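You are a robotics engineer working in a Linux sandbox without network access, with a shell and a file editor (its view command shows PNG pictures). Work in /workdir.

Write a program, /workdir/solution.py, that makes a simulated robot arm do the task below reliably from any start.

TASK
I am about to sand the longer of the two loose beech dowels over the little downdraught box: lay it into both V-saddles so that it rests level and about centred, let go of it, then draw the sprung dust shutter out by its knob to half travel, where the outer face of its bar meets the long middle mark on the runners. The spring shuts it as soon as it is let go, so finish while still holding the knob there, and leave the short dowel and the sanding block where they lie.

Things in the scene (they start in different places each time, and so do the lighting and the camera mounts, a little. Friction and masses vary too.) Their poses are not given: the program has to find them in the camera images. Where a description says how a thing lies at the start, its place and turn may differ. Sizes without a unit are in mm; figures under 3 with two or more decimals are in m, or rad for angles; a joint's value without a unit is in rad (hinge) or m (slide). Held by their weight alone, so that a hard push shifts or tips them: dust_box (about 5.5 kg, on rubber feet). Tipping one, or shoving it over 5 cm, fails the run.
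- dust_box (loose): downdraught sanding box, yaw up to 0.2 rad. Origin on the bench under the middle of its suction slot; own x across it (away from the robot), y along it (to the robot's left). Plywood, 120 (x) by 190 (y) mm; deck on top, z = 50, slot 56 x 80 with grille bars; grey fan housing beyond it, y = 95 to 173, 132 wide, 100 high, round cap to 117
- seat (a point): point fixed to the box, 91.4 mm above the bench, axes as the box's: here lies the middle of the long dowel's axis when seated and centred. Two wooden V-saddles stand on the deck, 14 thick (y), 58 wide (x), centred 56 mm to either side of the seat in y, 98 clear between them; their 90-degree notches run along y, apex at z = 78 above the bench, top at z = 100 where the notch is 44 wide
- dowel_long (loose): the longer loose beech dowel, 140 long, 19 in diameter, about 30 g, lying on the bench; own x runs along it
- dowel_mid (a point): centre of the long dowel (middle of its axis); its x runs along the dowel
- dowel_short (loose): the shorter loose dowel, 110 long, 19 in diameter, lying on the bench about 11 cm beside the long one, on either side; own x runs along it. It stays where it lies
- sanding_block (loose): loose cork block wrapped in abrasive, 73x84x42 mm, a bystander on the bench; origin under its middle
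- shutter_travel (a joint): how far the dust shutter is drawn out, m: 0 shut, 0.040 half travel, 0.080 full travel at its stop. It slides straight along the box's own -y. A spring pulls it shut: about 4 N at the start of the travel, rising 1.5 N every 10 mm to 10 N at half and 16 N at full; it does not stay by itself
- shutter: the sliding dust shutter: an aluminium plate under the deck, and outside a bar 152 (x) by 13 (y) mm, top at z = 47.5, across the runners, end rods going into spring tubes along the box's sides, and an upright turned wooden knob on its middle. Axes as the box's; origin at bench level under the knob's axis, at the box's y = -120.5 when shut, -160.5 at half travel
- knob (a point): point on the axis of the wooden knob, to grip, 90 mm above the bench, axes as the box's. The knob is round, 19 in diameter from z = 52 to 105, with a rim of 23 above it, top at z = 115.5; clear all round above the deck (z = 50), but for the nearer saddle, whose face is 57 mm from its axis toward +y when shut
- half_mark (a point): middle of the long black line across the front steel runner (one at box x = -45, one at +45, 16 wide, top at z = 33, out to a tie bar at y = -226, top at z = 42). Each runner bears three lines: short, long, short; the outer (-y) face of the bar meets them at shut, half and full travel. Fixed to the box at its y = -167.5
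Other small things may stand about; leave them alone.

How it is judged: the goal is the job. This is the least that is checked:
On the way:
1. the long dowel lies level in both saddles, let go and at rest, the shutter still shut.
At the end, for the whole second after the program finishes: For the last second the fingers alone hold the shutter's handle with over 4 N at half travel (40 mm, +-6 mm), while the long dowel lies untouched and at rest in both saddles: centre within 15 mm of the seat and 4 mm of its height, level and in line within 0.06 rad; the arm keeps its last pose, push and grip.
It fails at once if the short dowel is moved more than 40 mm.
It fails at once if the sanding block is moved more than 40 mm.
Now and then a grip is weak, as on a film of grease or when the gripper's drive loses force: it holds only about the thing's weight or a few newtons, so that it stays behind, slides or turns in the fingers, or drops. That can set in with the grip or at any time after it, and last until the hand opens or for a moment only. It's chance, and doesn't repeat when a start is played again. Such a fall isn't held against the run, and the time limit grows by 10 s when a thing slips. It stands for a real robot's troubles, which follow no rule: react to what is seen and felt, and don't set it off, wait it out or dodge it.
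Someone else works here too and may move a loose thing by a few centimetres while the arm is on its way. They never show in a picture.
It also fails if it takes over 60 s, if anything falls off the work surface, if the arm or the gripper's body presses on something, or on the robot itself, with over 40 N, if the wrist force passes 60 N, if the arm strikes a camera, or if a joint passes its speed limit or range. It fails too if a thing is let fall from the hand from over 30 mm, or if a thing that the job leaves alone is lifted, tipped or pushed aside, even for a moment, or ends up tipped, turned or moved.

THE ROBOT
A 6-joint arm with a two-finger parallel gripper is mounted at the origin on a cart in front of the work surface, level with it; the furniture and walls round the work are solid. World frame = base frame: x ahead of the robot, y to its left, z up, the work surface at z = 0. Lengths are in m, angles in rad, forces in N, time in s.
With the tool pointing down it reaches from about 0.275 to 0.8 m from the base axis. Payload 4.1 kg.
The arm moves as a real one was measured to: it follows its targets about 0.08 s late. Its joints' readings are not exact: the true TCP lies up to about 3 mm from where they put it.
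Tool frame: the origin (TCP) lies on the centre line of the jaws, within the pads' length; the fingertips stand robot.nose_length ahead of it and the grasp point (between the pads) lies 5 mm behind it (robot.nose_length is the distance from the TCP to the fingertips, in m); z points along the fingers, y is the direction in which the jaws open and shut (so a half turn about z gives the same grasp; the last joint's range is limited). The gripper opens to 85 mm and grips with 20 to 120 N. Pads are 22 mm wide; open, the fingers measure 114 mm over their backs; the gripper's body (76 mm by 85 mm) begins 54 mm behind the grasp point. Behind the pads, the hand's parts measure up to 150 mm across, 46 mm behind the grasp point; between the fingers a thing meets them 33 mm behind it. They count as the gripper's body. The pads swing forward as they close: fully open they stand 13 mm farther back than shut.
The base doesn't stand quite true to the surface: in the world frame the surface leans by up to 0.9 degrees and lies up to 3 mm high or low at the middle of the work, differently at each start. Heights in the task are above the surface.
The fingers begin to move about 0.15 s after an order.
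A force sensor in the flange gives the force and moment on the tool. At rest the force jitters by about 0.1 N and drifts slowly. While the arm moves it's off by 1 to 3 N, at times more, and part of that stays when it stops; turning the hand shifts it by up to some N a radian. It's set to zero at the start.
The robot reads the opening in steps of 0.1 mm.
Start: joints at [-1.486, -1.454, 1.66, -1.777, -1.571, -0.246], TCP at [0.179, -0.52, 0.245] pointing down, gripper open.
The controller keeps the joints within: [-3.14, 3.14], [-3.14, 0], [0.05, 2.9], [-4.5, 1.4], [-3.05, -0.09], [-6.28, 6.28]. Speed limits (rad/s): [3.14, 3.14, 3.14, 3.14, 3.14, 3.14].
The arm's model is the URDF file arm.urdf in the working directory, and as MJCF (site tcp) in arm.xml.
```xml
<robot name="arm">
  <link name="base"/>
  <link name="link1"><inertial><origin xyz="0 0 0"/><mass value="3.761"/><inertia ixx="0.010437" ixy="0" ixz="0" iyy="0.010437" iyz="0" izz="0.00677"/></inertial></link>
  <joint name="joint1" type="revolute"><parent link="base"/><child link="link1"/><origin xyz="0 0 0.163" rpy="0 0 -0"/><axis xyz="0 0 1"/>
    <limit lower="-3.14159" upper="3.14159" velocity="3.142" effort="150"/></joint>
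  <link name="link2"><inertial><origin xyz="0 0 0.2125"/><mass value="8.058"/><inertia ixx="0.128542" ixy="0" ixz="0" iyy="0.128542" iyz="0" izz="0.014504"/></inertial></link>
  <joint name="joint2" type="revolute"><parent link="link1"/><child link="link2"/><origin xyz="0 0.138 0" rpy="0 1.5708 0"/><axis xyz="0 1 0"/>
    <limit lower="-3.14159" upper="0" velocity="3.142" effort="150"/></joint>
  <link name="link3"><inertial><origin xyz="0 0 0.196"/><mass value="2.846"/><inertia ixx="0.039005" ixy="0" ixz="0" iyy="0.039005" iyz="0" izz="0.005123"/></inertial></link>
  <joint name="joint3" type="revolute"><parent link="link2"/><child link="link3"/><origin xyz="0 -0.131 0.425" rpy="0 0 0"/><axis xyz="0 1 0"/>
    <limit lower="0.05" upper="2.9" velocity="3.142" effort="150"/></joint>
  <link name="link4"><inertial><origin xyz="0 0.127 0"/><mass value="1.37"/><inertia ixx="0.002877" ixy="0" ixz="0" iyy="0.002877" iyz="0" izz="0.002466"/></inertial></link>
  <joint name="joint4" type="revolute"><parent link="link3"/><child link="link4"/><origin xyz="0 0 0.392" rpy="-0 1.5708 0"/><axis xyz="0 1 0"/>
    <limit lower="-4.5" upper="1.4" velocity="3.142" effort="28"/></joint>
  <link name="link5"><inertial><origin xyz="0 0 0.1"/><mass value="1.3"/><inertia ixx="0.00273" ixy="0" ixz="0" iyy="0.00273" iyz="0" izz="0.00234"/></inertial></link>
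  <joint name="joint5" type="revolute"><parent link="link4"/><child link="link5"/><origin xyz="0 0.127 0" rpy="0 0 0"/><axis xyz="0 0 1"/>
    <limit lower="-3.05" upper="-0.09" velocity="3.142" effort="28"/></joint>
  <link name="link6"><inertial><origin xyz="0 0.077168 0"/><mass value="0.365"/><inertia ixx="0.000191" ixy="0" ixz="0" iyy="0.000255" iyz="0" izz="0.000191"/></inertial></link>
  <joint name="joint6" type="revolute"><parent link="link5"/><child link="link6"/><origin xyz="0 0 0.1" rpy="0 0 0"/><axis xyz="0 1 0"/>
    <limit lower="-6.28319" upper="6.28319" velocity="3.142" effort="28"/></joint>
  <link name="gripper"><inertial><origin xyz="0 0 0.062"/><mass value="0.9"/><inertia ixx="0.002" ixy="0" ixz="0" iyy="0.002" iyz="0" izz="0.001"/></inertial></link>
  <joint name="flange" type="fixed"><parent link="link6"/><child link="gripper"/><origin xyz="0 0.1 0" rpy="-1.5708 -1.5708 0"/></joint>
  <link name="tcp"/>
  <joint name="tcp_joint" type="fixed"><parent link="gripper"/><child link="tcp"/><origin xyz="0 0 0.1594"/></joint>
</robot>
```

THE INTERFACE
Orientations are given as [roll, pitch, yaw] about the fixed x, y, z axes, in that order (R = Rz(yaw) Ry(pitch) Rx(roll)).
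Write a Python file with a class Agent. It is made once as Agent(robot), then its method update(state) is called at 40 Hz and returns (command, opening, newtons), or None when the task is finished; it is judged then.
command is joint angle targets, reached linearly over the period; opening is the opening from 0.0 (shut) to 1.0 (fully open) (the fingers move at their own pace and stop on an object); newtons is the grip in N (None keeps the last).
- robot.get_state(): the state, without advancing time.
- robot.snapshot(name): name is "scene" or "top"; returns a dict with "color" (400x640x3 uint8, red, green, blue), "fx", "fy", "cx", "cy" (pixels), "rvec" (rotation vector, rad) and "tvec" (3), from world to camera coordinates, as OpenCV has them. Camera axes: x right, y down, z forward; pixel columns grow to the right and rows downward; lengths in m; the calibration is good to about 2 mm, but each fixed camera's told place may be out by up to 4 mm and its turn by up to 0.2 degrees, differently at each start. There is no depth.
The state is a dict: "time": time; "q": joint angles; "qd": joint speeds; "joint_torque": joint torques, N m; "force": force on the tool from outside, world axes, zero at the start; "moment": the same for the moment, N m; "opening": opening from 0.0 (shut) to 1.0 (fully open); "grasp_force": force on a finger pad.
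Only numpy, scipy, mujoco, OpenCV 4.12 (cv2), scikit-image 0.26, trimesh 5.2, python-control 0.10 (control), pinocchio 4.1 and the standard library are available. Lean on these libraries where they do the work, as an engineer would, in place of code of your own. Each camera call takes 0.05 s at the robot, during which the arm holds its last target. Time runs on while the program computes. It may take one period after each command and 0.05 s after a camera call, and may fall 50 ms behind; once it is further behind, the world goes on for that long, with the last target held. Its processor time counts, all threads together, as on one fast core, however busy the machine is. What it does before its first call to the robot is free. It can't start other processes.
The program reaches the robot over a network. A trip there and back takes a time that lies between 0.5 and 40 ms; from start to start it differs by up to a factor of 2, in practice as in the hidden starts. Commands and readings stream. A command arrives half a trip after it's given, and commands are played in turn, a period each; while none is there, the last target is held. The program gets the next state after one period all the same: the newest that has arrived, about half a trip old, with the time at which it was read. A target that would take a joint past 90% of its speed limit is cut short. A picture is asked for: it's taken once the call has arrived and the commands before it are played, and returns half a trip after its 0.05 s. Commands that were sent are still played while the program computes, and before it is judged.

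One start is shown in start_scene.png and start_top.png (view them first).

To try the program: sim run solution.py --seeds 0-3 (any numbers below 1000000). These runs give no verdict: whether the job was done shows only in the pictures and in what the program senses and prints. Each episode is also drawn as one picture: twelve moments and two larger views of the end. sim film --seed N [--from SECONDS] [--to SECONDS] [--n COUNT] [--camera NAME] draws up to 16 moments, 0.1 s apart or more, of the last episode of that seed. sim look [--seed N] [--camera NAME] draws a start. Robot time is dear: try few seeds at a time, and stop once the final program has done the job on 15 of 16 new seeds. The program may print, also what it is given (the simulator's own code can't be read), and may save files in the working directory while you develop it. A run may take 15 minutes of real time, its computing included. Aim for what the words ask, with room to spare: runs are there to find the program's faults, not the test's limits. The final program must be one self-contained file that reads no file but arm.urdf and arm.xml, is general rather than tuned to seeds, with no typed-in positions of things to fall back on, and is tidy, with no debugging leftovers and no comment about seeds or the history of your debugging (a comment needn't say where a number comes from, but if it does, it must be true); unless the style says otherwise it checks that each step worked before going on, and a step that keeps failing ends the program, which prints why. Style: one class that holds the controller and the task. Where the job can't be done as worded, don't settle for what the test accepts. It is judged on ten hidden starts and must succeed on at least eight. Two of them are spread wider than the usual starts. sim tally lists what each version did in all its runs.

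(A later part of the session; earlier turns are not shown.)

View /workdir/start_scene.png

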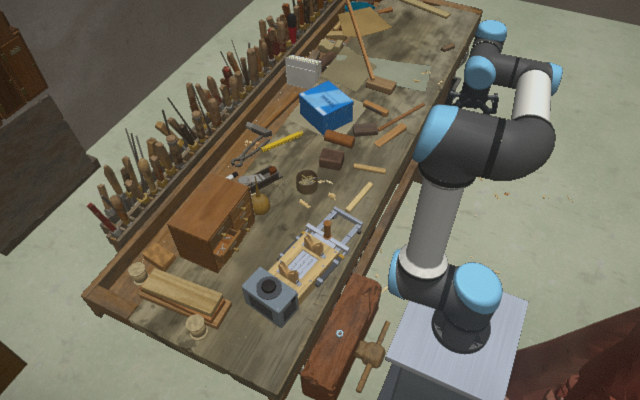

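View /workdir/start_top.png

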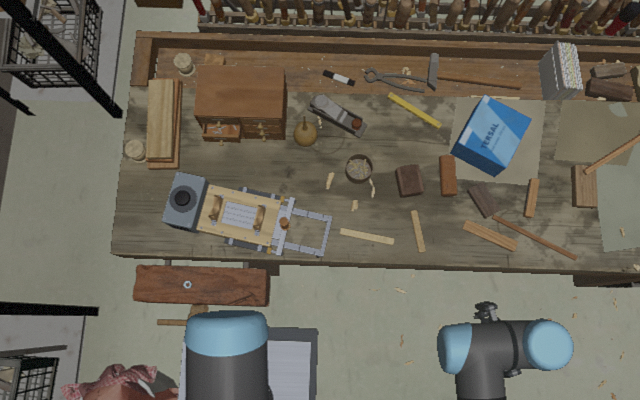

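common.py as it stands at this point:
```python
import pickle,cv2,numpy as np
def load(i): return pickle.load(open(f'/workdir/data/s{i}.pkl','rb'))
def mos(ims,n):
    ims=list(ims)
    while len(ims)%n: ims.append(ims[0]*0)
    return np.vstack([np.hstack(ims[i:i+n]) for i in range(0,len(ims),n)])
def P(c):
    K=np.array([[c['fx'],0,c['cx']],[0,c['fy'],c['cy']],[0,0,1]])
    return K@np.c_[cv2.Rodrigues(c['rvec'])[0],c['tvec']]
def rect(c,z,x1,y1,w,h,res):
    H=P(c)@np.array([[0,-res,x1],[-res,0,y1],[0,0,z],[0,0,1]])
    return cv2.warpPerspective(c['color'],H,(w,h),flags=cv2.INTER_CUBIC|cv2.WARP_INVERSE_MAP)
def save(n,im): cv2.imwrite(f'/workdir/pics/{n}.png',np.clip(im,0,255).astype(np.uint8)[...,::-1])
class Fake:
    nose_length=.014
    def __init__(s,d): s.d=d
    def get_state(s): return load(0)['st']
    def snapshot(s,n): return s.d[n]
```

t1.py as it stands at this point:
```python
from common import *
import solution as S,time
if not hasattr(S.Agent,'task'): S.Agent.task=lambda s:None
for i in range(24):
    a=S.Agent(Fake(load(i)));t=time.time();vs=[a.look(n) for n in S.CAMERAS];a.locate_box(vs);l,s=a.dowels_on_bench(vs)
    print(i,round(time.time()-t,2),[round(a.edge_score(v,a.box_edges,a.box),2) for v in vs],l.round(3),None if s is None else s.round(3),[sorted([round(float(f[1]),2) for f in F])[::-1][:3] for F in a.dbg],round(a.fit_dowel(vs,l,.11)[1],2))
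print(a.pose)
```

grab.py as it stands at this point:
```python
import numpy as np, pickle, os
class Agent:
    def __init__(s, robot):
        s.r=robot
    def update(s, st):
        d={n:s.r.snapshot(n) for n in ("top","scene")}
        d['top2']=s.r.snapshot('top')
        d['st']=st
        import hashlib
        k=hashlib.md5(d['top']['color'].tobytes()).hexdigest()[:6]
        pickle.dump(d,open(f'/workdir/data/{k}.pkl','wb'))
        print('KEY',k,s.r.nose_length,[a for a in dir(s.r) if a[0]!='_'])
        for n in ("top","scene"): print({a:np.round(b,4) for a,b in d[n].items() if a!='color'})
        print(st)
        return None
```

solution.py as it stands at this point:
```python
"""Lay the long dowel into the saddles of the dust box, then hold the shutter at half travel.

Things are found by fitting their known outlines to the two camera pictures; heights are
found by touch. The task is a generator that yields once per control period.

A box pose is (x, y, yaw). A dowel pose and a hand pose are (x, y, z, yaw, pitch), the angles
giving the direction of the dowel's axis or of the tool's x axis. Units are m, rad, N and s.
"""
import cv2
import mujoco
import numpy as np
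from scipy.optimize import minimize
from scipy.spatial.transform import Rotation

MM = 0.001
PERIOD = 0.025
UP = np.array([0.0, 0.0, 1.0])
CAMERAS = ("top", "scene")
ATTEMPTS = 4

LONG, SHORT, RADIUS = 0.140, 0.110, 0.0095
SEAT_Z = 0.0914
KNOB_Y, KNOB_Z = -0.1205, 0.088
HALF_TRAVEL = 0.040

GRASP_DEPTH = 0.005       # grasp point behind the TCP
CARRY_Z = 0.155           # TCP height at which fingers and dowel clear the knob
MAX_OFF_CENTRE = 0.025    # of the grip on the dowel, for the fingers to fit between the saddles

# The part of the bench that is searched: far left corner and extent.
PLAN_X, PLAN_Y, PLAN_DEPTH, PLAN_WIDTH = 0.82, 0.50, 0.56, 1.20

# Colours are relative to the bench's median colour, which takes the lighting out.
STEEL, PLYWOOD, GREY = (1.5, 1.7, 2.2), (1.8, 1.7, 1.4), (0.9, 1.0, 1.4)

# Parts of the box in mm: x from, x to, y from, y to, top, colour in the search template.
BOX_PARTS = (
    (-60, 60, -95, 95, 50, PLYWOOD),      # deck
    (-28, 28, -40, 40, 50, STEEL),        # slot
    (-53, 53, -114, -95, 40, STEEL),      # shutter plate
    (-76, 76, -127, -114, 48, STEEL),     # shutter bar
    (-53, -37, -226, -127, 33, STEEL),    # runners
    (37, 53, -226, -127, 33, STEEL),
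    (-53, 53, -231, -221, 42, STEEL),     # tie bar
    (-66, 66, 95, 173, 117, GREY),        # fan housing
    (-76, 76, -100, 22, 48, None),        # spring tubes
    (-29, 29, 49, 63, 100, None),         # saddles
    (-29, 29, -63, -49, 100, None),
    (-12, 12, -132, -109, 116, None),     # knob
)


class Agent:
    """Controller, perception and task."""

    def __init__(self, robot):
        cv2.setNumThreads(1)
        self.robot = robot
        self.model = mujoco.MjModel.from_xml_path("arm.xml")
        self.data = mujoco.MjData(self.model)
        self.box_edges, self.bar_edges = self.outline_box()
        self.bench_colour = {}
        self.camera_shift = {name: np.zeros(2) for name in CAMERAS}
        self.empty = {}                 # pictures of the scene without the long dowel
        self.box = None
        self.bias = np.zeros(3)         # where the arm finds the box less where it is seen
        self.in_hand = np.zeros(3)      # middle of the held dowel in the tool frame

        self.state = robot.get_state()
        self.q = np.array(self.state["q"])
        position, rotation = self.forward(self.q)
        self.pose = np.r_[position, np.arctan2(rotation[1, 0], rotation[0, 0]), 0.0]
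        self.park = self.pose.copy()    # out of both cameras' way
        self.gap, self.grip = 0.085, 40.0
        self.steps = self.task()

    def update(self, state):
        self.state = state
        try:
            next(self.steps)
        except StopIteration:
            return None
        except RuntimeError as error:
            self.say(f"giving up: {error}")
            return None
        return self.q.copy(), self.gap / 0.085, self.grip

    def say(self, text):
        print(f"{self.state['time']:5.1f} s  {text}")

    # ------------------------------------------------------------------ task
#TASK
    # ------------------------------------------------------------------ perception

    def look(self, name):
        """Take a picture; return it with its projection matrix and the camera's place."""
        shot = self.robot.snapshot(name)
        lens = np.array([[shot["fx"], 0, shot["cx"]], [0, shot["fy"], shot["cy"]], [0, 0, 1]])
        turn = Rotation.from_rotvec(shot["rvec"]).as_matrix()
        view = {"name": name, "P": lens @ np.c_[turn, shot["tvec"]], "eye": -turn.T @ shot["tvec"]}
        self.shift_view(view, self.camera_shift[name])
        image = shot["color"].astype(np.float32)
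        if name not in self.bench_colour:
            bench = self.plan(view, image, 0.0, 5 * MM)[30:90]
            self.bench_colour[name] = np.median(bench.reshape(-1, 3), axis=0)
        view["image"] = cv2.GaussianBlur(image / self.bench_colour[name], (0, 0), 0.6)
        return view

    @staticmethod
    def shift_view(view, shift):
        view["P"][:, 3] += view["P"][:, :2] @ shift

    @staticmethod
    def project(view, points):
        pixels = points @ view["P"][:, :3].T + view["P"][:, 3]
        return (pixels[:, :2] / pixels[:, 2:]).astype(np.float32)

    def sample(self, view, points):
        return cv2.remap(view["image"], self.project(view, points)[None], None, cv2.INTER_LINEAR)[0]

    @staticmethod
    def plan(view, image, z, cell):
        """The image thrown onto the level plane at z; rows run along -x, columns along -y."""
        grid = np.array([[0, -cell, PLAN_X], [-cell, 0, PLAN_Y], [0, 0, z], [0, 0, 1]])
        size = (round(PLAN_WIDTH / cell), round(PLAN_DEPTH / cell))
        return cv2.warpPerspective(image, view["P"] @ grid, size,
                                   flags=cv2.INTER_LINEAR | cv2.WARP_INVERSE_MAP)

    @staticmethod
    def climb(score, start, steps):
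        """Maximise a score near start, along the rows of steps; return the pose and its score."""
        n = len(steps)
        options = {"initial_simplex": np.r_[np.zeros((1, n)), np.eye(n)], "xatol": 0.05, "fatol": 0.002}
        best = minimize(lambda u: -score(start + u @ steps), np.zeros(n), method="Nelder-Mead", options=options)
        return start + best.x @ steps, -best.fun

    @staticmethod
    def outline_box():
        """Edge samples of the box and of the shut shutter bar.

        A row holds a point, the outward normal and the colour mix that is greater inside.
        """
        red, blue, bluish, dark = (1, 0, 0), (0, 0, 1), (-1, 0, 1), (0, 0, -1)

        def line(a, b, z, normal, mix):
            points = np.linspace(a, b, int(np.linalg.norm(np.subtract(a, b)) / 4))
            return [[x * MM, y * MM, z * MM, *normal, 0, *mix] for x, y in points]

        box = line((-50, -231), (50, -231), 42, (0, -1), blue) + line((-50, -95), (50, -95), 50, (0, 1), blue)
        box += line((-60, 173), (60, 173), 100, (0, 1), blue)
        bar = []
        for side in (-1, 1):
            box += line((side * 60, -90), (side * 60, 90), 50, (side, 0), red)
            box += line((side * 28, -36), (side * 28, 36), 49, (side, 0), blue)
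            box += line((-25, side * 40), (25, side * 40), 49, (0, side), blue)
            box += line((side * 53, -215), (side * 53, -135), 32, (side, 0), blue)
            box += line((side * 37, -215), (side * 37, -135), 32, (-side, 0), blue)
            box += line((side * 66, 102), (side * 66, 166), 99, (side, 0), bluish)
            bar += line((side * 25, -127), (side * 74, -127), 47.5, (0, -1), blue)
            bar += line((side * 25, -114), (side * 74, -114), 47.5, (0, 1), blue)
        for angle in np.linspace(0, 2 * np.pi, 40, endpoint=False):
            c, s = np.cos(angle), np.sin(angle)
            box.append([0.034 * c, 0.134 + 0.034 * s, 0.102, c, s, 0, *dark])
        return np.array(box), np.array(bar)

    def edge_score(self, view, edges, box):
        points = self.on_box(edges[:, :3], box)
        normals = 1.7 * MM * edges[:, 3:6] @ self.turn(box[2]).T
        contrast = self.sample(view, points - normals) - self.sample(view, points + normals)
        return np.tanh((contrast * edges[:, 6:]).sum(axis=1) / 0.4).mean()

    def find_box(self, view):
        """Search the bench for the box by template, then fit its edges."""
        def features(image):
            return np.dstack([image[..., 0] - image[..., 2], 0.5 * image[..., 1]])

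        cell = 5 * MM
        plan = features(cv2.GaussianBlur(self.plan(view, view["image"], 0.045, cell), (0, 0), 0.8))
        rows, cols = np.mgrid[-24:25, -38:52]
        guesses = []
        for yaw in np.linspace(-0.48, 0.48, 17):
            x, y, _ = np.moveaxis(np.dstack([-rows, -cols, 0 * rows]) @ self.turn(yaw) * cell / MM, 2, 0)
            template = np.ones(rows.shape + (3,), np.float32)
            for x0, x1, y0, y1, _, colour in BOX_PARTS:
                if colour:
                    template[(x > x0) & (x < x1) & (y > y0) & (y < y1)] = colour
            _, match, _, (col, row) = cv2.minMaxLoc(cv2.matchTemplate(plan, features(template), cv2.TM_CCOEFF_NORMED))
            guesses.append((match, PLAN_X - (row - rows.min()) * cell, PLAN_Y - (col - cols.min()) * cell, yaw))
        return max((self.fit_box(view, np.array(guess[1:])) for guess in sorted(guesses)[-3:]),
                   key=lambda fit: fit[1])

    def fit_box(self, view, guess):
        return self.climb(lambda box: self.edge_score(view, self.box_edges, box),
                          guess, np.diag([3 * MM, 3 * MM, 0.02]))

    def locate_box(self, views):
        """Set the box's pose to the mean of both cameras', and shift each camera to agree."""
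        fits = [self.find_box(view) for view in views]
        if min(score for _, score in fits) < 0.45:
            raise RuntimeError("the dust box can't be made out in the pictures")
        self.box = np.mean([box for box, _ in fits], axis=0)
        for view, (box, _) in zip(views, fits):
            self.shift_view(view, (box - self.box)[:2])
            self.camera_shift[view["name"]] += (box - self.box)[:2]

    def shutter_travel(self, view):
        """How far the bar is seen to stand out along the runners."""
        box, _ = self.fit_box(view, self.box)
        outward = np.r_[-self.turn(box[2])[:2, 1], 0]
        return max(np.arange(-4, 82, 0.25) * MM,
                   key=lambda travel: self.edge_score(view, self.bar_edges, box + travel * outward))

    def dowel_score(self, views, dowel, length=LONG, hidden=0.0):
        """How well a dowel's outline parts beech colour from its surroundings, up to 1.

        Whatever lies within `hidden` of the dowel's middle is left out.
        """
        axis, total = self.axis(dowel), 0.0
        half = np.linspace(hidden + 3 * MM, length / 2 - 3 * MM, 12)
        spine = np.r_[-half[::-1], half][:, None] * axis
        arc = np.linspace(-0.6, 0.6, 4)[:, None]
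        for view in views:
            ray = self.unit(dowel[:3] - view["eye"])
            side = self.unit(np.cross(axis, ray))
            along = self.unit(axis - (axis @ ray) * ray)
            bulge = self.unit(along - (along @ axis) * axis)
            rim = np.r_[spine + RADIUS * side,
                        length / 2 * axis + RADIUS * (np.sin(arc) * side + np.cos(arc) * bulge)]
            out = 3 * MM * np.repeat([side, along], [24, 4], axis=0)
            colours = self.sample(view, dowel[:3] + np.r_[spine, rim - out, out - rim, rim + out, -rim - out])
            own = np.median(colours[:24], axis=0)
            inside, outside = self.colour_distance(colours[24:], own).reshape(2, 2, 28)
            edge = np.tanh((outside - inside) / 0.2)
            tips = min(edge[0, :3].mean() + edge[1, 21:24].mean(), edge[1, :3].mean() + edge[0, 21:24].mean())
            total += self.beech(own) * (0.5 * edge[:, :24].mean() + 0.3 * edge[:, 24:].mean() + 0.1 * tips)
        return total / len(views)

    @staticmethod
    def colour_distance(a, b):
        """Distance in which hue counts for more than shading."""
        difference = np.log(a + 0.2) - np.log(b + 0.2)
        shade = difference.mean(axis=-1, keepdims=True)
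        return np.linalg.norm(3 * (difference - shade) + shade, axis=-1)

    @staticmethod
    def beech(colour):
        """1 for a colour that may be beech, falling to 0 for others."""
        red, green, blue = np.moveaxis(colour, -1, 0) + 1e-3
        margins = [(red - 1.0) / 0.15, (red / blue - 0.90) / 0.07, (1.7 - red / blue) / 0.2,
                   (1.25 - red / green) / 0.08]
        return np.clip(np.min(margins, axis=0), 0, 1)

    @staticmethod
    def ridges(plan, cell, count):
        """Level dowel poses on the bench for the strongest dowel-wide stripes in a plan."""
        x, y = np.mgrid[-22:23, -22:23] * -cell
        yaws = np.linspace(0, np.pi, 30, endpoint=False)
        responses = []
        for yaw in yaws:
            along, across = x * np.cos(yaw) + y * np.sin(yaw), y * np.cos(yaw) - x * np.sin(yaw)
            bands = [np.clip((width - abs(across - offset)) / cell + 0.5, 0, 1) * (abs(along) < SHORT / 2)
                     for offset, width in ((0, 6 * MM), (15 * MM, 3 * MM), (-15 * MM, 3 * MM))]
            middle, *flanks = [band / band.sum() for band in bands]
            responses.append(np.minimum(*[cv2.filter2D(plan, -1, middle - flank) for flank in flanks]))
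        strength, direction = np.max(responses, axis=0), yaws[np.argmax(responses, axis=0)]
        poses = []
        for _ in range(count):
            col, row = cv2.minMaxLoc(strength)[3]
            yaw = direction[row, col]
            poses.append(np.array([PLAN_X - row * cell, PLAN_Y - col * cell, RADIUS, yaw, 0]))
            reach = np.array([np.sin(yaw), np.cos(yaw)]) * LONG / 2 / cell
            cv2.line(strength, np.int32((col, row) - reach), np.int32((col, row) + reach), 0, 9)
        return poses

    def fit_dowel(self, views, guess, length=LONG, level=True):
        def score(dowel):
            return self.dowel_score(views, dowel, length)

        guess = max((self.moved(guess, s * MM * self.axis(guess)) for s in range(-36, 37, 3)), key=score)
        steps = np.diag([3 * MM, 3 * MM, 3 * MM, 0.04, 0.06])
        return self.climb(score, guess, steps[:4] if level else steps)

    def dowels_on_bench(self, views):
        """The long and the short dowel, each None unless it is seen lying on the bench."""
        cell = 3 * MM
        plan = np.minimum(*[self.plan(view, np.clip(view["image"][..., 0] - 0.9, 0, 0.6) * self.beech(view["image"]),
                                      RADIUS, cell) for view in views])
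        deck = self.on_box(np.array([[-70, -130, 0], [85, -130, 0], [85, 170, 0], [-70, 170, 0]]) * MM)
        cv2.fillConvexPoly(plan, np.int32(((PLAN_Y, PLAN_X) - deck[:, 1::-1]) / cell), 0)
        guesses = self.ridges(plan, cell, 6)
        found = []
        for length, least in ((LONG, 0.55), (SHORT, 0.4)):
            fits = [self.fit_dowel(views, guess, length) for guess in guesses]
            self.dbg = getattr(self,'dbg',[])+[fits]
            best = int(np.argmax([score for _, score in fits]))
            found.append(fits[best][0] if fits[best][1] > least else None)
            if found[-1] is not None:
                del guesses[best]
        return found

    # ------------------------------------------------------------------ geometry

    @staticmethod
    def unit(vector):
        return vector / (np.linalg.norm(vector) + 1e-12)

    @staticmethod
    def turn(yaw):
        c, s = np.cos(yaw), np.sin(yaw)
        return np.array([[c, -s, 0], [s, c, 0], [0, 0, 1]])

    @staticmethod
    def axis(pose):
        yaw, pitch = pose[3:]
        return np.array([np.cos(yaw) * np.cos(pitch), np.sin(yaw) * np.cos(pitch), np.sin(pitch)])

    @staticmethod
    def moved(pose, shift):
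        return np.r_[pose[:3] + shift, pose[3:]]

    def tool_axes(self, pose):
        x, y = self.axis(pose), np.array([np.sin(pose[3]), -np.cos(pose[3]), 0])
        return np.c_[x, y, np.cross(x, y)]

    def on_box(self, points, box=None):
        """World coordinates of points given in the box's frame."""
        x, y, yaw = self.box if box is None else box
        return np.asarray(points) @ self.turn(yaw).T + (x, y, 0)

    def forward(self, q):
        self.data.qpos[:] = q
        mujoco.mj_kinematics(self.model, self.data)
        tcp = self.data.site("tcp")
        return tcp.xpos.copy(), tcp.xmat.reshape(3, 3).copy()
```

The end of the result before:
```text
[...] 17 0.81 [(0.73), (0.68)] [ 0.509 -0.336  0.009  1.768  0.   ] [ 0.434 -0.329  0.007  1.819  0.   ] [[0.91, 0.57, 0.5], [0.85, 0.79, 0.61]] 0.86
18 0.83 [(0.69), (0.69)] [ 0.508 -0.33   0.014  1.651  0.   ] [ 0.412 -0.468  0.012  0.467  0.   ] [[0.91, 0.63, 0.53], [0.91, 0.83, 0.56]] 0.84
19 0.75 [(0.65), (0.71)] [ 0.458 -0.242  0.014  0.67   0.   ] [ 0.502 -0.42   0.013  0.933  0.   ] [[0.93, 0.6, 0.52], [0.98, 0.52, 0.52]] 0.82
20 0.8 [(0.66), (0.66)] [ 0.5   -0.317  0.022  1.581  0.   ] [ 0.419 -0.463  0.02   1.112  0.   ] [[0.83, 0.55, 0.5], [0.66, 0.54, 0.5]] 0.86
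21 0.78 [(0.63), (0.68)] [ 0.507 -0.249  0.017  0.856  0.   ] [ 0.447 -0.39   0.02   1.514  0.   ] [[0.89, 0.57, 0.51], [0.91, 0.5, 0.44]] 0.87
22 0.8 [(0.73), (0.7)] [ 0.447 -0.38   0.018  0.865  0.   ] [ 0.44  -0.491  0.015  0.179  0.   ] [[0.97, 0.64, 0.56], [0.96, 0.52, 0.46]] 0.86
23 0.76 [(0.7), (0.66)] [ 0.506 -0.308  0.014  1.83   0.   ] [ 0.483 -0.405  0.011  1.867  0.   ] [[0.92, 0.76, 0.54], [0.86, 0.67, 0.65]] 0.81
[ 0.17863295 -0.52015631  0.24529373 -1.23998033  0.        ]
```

```bash
cd /workdir; python3 - <<'E'
s=open('solution.py').read()
task='''
    def task(self):
        for _ in range(2 * ATTEMPTS):
            views = yield from self.survey()
            if self.seated(views):
                if (yield from self.draw_shutter()):
                    self.say("done")
                    return
            elif (yield from self.pick(views)):
                yield from self.place()
        raise RuntimeError("the steps above keep failing")

    def survey(self):
        """Get out of the cameras' way, take both pictures and locate the box."""
        if self.box is not None:
            yield from self.rise()
            yield from self.move(np.r_[self.park[:3], self.pose[3], 0])
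        views = [self.look(name) for name in CAMERAS]
        self.locate_box(views)
        return views

    def pick(self, views):
        """Grip and lift the long dowel; True if it is then in the hand."""
        dowel, short = self.dowels_on_bench(views)
        on_bench = dowel is not None
        if not on_bench:
            raise RuntimeError("the long dowel can't be made out in the pictures")
        dowel = self.facing(dowel, self.box[2] - np.pi / 2)
        offset, gap, room = self.choose_grip(dowel, self.obstacles(views, short), on_bench)
        self.say(f"box at {self.box.round(3)}, long dowel at {dowel.round(3)}; "
                 f"gripping {offset / MM:.0f} mm off its middle with {room / MM:.0f} mm of room")
        self.gap, self.grip = gap, 40.0
        target = self.moved(dowel, offset * self.axis(dowel))
        if on_bench:
            target[2] = RADIUS
        nose = self.robot.nose_length
        yield from self.move(np.r_[target[:2], CARRY_Z, target[3:]])
        self.look("scene")
        yield from self.move(self.moved(target, (nose + 0.028) * UP), speed=0.25)
        self.look("scene")
        yield from self.move(self.moved(target, (nose + 0.003) * UP), speed=0.06)
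        touched = yield from self.touch(-UP, 0.026)
        self.say(f"touch {touched} {self.pose.round(4)}")
        yield from self.move(self.moved(self.pose, 3.5 * MM * UP))
        yield from self.set_fingers(0.0)
        self.say(f"closed {self.state['opening']*85:.1f} {self.state['grasp_force']:.1f} {self.state['force'].round(1)}")
        self.look("scene")
        self.in_hand = np.array([-offset, 0, nose + 1.5 * MM - RADIUS])
        yield from self.rise()
        return self.holding()

    def place(self):
        seat = np.r_[self.on_box((0, 0, SEAT_Z)) + self.bias, self.box[2] - np.pi / 2, 0]
        target = self.moved(seat, -self.tool_axes(seat) @ self.in_hand)
        yield from self.move(np.r_[target[:2], CARRY_Z, target[3:]])
        yield from self.wait(0.15)
        self.look("scene")
        yield from self.move(self.moved(target, 0.024 * UP), speed=0.15)
        yield from self.wait(0.15)
        self.look("scene")
        touched = yield from self.touch(-UP, 0.038)
        self.say(f"touch {touched} {(self.pose-target).round(4)}")
        self.look("scene")
        yield from self.set_fingers(0.045)
        self.look("scene")
        yield from self.rise()
        self.look("scene")
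        self.placed=True

    def seated(self, views):
        return hasattr(self,'placed')

    def draw_shutter(self):
        knob = np.r_[self.on_box((0, KNOB_Y - 4 * MM, KNOB_Z - GRASP_DEPTH)) + self.bias, self.box[2], 0]
        outward = -self.turn(self.box[2])[:, 1]
        self.gap = 0.05
        yield from self.move(np.r_[knob[:2], CARRY_Z, knob[3:]])
        self.look("scene")
        yield from self.move(knob, speed=0.08)
        self.look("scene")
        yield from self.set_fingers(0.0)
        self.say(f"closed {self.state['opening']*85:.1f} {self.state['grasp_force']:.1f} {self.state['force'].round(1)}")
        travel = self.shutter_travel(self.look("scene"))
        self.say(f"travel {travel}")
        yield from self.move(self.moved(self.pose, (HALF_TRAVEL - travel) * outward), speed=0.05)
        yield from self.wait(0.3)
        travel = self.shutter_travel(self.look("scene"))
        self.say(f"travel {travel} {self.state['opening']*85:.1f} {self.state['grasp_force']:.1f} {self.state['force'].round(1)}")
        return True

    # ------------------------------------------------------------------ controller

    def command(self, pose):
        """Set the joint targets for a hand pose near the last one."""
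        goal, q = self.tool_axes(pose), self.q.copy()
        jacobian = np.zeros((6, 6))
        for _ in range(10):
            position, rotation = self.forward(q)
            error = np.r_[pose[:3] - position, Rotation.from_matrix(goal @ rotation.T).as_rotvec()]
            if np.linalg.norm(error) < 1e-5:
                break
            mujoco.mj_comPos(self.model, self.data)
            mujoco.mj_jacSite(self.model, self.data, jacobian[:3], jacobian[3:], self.model.site("tcp").id)
            q += np.linalg.solve(jacobian, error)
        low, high = self.model.jnt_range.T
        if np.linalg.norm(error) > 1e-3 or (q < low).any() or (q > high).any():
            raise RuntimeError(f"the hand can't reach {pose.round(3)}")
        self.q, self.pose = q, pose

    def move(self, goal, speed=0.7, stop=None):
        """Move straight with minimum jerk and the given top speed; False if `stop` cut it short."""
        start = self.pose
        distance, angle = np.linalg.norm(goal[:3] - start[:3]), np.abs(goal[3:] - start[3:]).max()
        duration = max(1.875 * distance / speed, 1.875 * (distance / 1.0 + angle / 2.6), 1.5 * distance ** 0.5, 0.1)
        for s in np.linspace(0, 1, int(duration / PERIOD) + 2)[1:]:
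            self.command(start + (goal - start) * s ** 3 * (10 - 15 * s + 6 * s * s))
            yield
            if stop and stop():
                return False
        return True

    def rise(self):
        if self.pose[2] < CARRY_Z - MM:
            yield from self.move(np.r_[self.pose[:2], CARRY_Z, self.pose[3:]], speed=0.3)

    def wait(self, seconds):
        for _ in range(round(seconds / PERIOD)):
            yield

    def force_at_rest(self):
        """Let the arm come to rest, then return the mean force."""
        yield from self.wait(0.15)
        readings = []
        for _ in range(4):
            yield
            readings.append(self.state["force"])
        return np.mean(readings, axis=0)

    def true_pose(self):
        """The commanded pose, with the position that the joints report."""
        return np.r_[self.forward(self.state["q"])[0], self.pose[3:]]

    def touch(self, direction, distance):
        """Creep along until something pushes back, and stop at that place; False if nothing does."""
        zero = yield from self.force_at_rest()
        step = 0.012 * PERIOD
        for _ in range(int(distance / step)):
            self.command(self.moved(self.pose, step * direction))
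            yield
            if (zero - self.state["force"]) @ direction > 3.5:
                self.command(self.true_pose())
                return True
        return False

    def set_fingers(self, gap):
        """Open or close the fingers and wait until they stand still."""
        self.gap = gap
        yield from self.wait(0.25)
        for _ in range(20):
            before = self.state["opening"]
            yield from self.wait(0.1)
            if abs(self.state["opening"] - before) < 0.004:
                return

    def holding(self):
        return 0.014 < self.state["opening"] * 0.085 < 0.026
'''
s=s.replace('#TASK',task)
s=s.replace('''            self.dbg = getattr(self,'dbg',[])+[fits]
            best = int(np.argmax([score for _, score in fits]))
            found.append(fits[best][0] if fits[best][1] > least else None)
            if found[-1] is not None:
                del guesses[best]
        return found
''','@@').replace('''        found = []
        for length, least in ((LONG, 0.55), (SHORT, 0.4)):
            fits = [self.fit_dowel(views, guess, length) for guess in guesses]
@@''','''        long, score = max((self.fit_dowel(views, guess) for guess in guesses), key=lambda fit: fit[1])
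        fits = [self.fit_dowel(views, guess, SHORT) for guess in guesses]
        short, _ = max((fit for fit in fits if np.linalg.norm(fit[0][:2] - long[:2]) > 0.03), key=lambda fit: fit[1])
        return (long if score > 0.7 else None), short

    def obstacles(self, views, short):
        """Points (x, y, top) of the box, the short dowel and the brown things on the bench."""
        cell, top = 3 * MM, 0.045
        points = [self.on_box(np.mgrid[x0:x1 + 1:4, y0:y1 + 1:4, z:z + 1].reshape(3, -1).T * MM)
                  for x0, x1, y0, y1, z, _ in BOX_PARTS]
        body = np.mgrid[-55:56:5, -9:10:6, 19:20].reshape(3, -1).T * MM
        points.append(body @ self.turn(short[3]).T + (*short[:2], 0))
        brown = True
        for view in views:
            red, green, _ = np.moveaxis(self.plan(view, view["image"], 0.036, cell), 2, 0)
            brown &= (red > 1.1 * green) & (green < 0.85)
        brown = cv2.morphologyEx(brown.astype(np.uint8), cv2.MORPH_CLOSE, np.ones((3, 3), np.uint8))
        _, labels, stats, _ = cv2.connectedComponentsWithStats(brown)
        rows, cols = np.nonzero(brown & (stats[labels, cv2.CC_STAT_AREA] > 12))
        points.append(np.c_[PLAN_X - rows * cell, PLAN_Y - cols * cell, np.full(len(rows), top)])
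        return np.vstack(points)

    def choose_grip(self, dowel, obstacles, on_bench):
        """Offset along the dowel and opening that leave the fingers room, and that room."""
        along, across, _ = ((obstacles - dowel[:3]) @ self.turn(dowel[3])).T
        options = []
        for offset in np.arange(-55, 56, 5) * MM:
            tip = 0.0 if on_bench else dowel[2] + offset * np.sin(dowel[4]) - RADIUS
            height = obstacles[:, 2] - tip
            near = height > 8 * MM
            for gap in (0.044, 0.038, 0.032):
                back = gap / 2 + np.interp(height[near], [0, 0.025, 0.065], [0.012, 0.016, 0.040])
                room = np.maximum(abs(across[near]) - back,
                                  abs(along[near] - offset * np.cos(dowel[4])) - 0.014).min()
                merit = (min(room, 8 * MM) - 0.05 * abs(offset) + 0.2 * gap
                         - 2 * MM * (abs(offset) > MAX_OFF_CENTRE))
                options.append((merit, offset, gap, room))
        return max(options)[1:]
''')
open('solution.py','w').write(s)
E
cat > rec.py <<'E'

import pickle as _p, hashlib as _h
_A=Agent
class _R:
    def __init__(s,r,a): s.r=r;s.a=a;s.nose_length=r.nose_length;s.get_state=r.get_state
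    def snapshot(s,n):
        import sys
        d=s.r.snapshot(n);a=s.a
        a.shots.append(dict(name=n,shot=d,t=a.state['time'],pose=a.pose.copy(),fn=sys._getframe(2).f_code.co_name,in_hand=np.array(a.in_hand)));return d
class Agent(_A):
    def __init__(s,r):
        s.shots=[];s.log=[];_A.__init__(s,_R(r,s))
    def update(s,st):
        try: o=_A.update(s,st)
        except Exception:
            import traceback;print(traceback.format_exc());o=None
        s.log.append(np.r_[st['time'],s.pose,s.forward(st['q'])[0],st['force'],st['moment'],st['opening']*85,st['grasp_force'],s.gap])
        if o is None:
            k=_h.md5(s.shots[0]['shot']['color'].tobytes()).hexdigest()[:6]
            _p.dump(dict(shots=s.shots,log=np.array(s.log)),open(f'/workdir/data/{k}.pkl','wb'));print('KEY',k)
        return o
E
cat > go.sh <<'E'
cat solution.py $2 rec.py > dev.py; sim run dev.py --seeds $1 | tee g.log
python3 - <<'F'
import re,os
t=open('g.log').read()
for b in re.split(r'(?m)^seed ',t)[1:]:
    k=re.findall(r'KEY (\w+)',b)
    if k: os.rename(f'data/{k[0]}.pkl','data/r%s.pkl'%b.split(':')[0])
F
E
cat > t1.py <<'E'
from common import *
import solution as S,time
ims=[]
for i in range(24):
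    a=S.Agent(Fake(load(i)));t=time.time();vs=[a.look(n) for n in S.CAMERAS];a.locate_box(vs);l,s=a.dowels_on_bench(vs)
    ob=a.obstacles(vs,s);g=a.choose_grip(l,ob,True);print(i,np.round(g,3),round(time.time()-t,2))
    im=np.ascontiguousarray(a.plan(vs[0],vs[0]['image'],.03,.0015)*110)
    for p in ob: cv2.circle(im,(int((S.PLAN_Y-p[1])/.0015),int((S.PLAN_X-p[0])/.0015)),0,(255,0,0))
    ims.append(im[80:330,380:700])
save('a',mos(ims,6))
E
python3 t1.py; bash go.sh 0
```

View /workdir/pics/a.png

```text
0 [0.    0.044 0.018] 0.92
1 [0.    0.044 0.028] 0.94
2 [0.    0.044 0.051] 0.82
3 [-0.025  0.044  0.008] 0.86
4 [0.    0.044 0.04 ] 0.9
5 [0.    0.044 0.02 ] 0.87
6 [0.    0.044 0.038] 0.88
7 [0.    0.044 0.015] 0.85
8 [-0.05   0.044  0.01 ] 0.9
9 [0.05  0.044 0.01 ] 0.93
10 [0.    0.044 0.014] 0.86
11 [0.    0.044 0.018] 0.92
12 [0.    0.044 0.016] 0.89
13 [0.    0.044 0.014] 0.88
14 [0.    0.044 0.04 ] 0.87
15 [-0.01   0.044  0.009] 0.88
16 [0.    0.044 0.014] 0.87
17 [0.01  0.044 0.008] 0.83
18 [0.    0.044 0.022] 0.88
19 [0.    0.044 0.044] 0.8
20 [0.    0.044 0.024] 0.83
21 [0.    0.044 0.037] 0.87
22 [0.    0.044 0.045] 0.85
23 [0.    0.044 0.019] 0.8
seed 0: ran (2.13 s, 0.69 s of it while the program computed)
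  peaks (forces smoothed over 0.04 s; joint_speed as a share of its limit): {'wrist_N': 0.02, 'joint_speed': 0.0}
  printed:
    Traceback (most recent call last):
      File "/workdir/dev.py", line 543, in update
        try: o=_A.update(s,st)
               ~~~~~~~~~^^^^^^
      File "/workdir/dev.py", line 80, in update
        next(self.steps)
        ~~~~^^^^^^^^^^^^
      File "/workdir/dev.py", line 100, in task
        elif (yield from self.pick(views)):
              ^^^^^^^^^^^^^^^^^^^^^^^^^^^
      File "/workdir/dev.py", line 119, in pick
        dowel = self.facing(dowel, self.box[2] - np.pi / 2)
                ^^^^^^^^^^^
    AttributeError: 'Agent' object has no attribute 'facing'
    
    KEY 72efac
1 run
```

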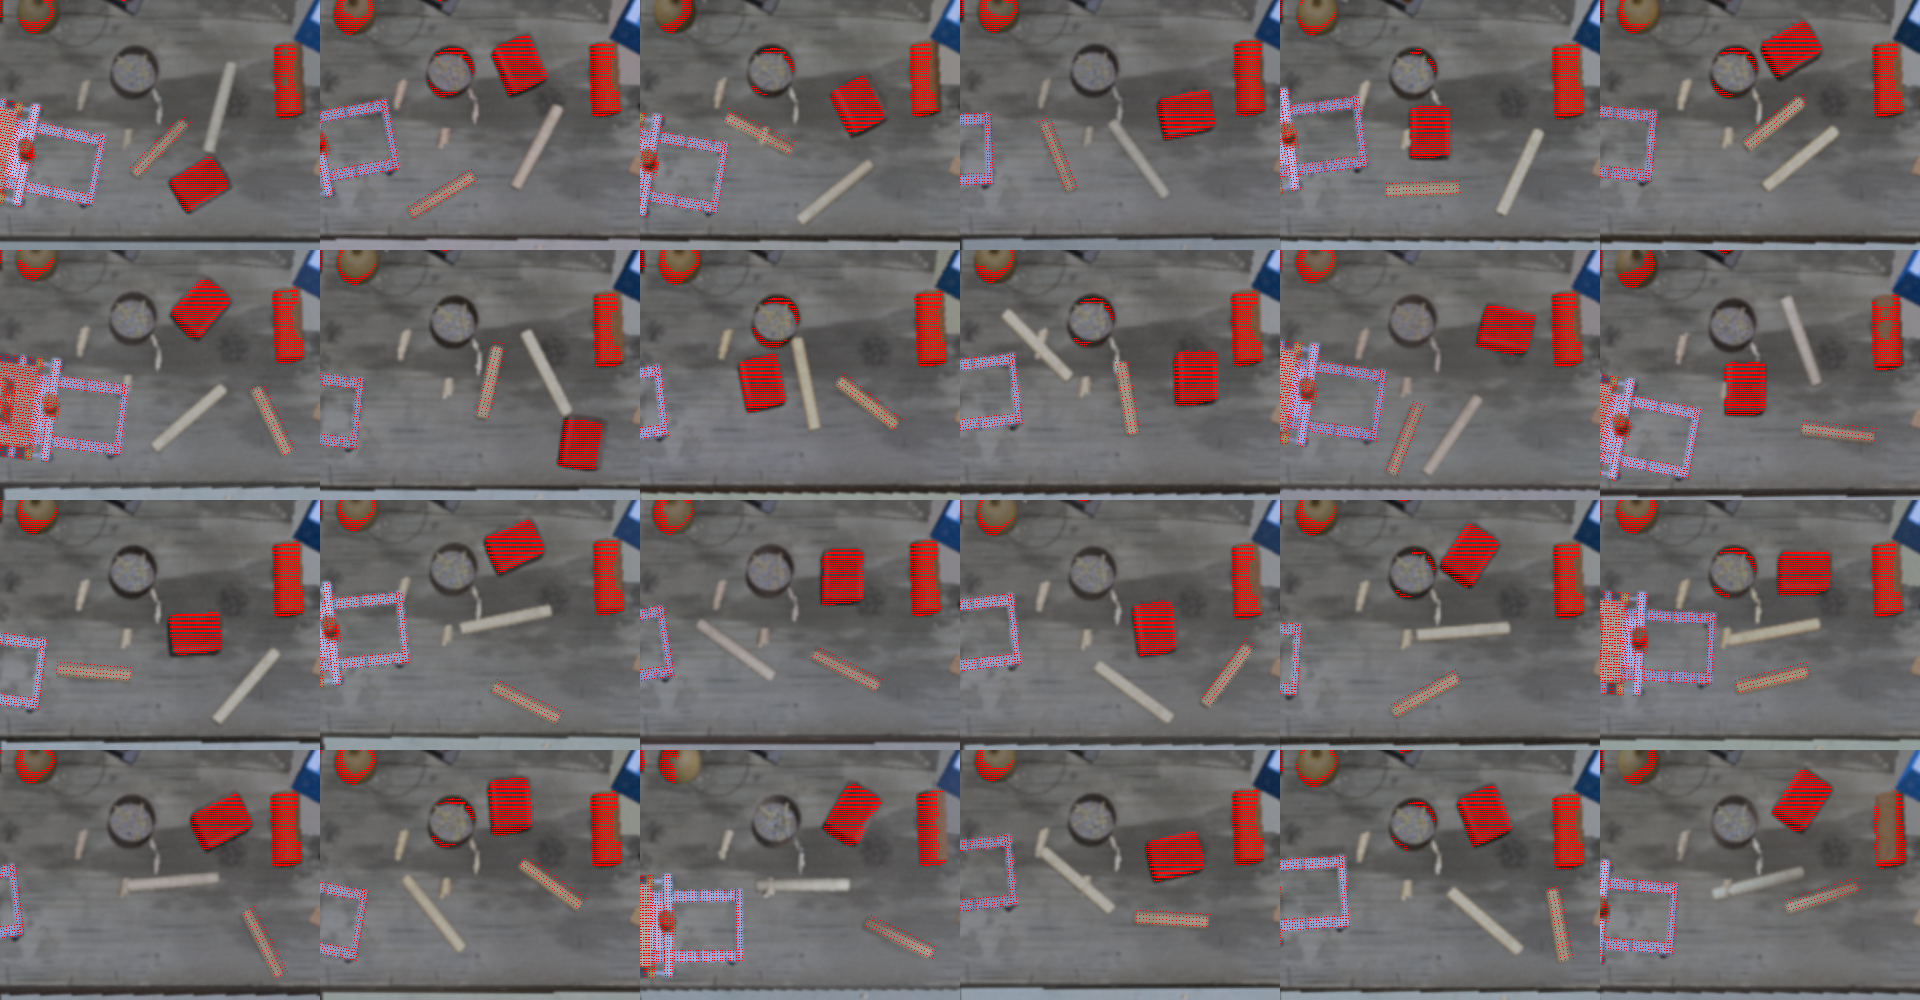

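```bash
cd /workdir; python3 - <<'E'
s=open('solution.py').read()
s=s.replace('''    def tool_axes(self''','''    @staticmethod
    def facing(dowel, yaw):
        """The same dowel, with its axis pointing to the end that is nearer to yaw."""
        flips = round((yaw - dowel[3]) / np.pi)
        return np.r_[dowel[:3], dowel[3] + flips * np.pi, dowel[4] * (-1) ** flips]

    def tool_axes(self''')
s=s.replace("brown &= (red > 1.1 * green) & (green < 0.85)","brown &= red > green * np.interp(green, [0.55, 0.7, 0.85, 0.9], [0.98, 1.07, 1.12, 1.3])")
s=s.replace("[0, 0.025, 0.065], [0.012, 0.016, 0.040]","[0, 0.025, 0.048], [0.012, 0.0145, 0.033]").replace("cell, top = 3 * MM, 0.045","cell, top = 3 * MM, 0.042")
open('solution.py','w').write(s)
E
python3 t1.py; bash go.sh 0-1; ls pics
```

View /workdir/pics/a.png

```text
0 [0.    0.044 0.019] 0.88
1 [0.    0.044 0.025] 0.85
2 [0.    0.044 0.022] 0.83
3 [-0.03   0.044  0.009] 0.85
4 [0.    0.044 0.04 ] 0.88
5 [0.    0.044 0.021] 0.9
6 [0.    0.044 0.038] 0.86
7 [0.    0.044 0.012] 0.83
8 [-0.05   0.044  0.009] 0.88
9 [0.05  0.044 0.01 ] 0.88
10 [0.    0.044 0.015] 0.86
11 [0.    0.044 0.016] 0.91
12 [0.    0.044 0.016] 0.9
13 [0.    0.044 0.012] 0.89
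14 [0.    0.044 0.031] 0.87
15 [-0.015  0.044  0.009] 0.9
16 [0.    0.044 0.011] 0.9
17 [0.015 0.044 0.01 ] 0.86
18 [0.    0.044 0.019] 0.88
19 [0.    0.044 0.042] 0.82
20 [0.    0.044 0.023] 0.87
21 [-0.005  0.044  0.01 ] 0.88
22 [0.    0.044 0.046] 0.86
23 [0.    0.044 0.009] 0.81
seed 0: ran (22.23 s, 0.82 s of it while the program computed)
  peaks (forces smoothed over 0.04 s; joint_speed as a share of its limit): {'wrist_N': 13.69, 'joint_speed': 0.65}
  printed:
      0.0 s  box at [ 0.489  0.008 -0.197], long dowel at [ 0.544 -0.404  0.007 -0.249 -0.   ]; gripping 0 mm off its middle with 19 mm of room
      5.4 s  touch True [ 0.544  -0.4039  0.0151 -0.2485  0.    ]
      6.1 s  closed 17.3 39.0 [-5.1 -1.7  1.1]
     11.6 s  touch True [ 0.0001 -0.      0.0063  0.      0.    ]
     19.0 s  closed 18.2 38.7 [-5.7  2.3  5.4]
     19.0 s  travel 0.00175
     20.9 s  travel 0.0395 18.2 38.8 [-0.6  8.2  1.5]
     20.9 s  done
    KEY 72efac
seed 1: ran (21.91 s, 0.78 s of it while the program computed)
  peaks (forces smoothed over 0.04 s; joint_speed as a share of its limit): {'wrist_N': 18.2, 'joint_speed': 0.64}
  printed:
      0.0 s  box at [0.458 0.048 0.179], long dowel at [ 0.485 -0.399  0.014 -0.503 -0.   ]; gripping 0 mm off its middle with 25 mm of room
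      5.1 s  touch True [ 0.4854 -0.3993  0.0147 -0.5028  0.    ]
      5.6 s  closed 17.3 39.0 [1.8 2.6 1.6]
     11.1 s  touch True [ 0.0002 -0.      0.0021  0.      0.    ]
     18.7 s  closed 18.2 39.3 [-0.6  8.4  2.7]
     18.7 s  travel 0.0
     20.5 s  travel 0.03875 18.2 39.9 [-3.1 14.9  6.3]
     20.5 s  done
    KEY 8afd4e
seed 0 drawn, picture: /workdir/pics/film_31_0.png
seed 1 drawn, picture: /workdir/pics/film_31_1.png
2 run
a.png
b.png
c.png
film_31_0.png
film_31_1.png
look_1.png
```

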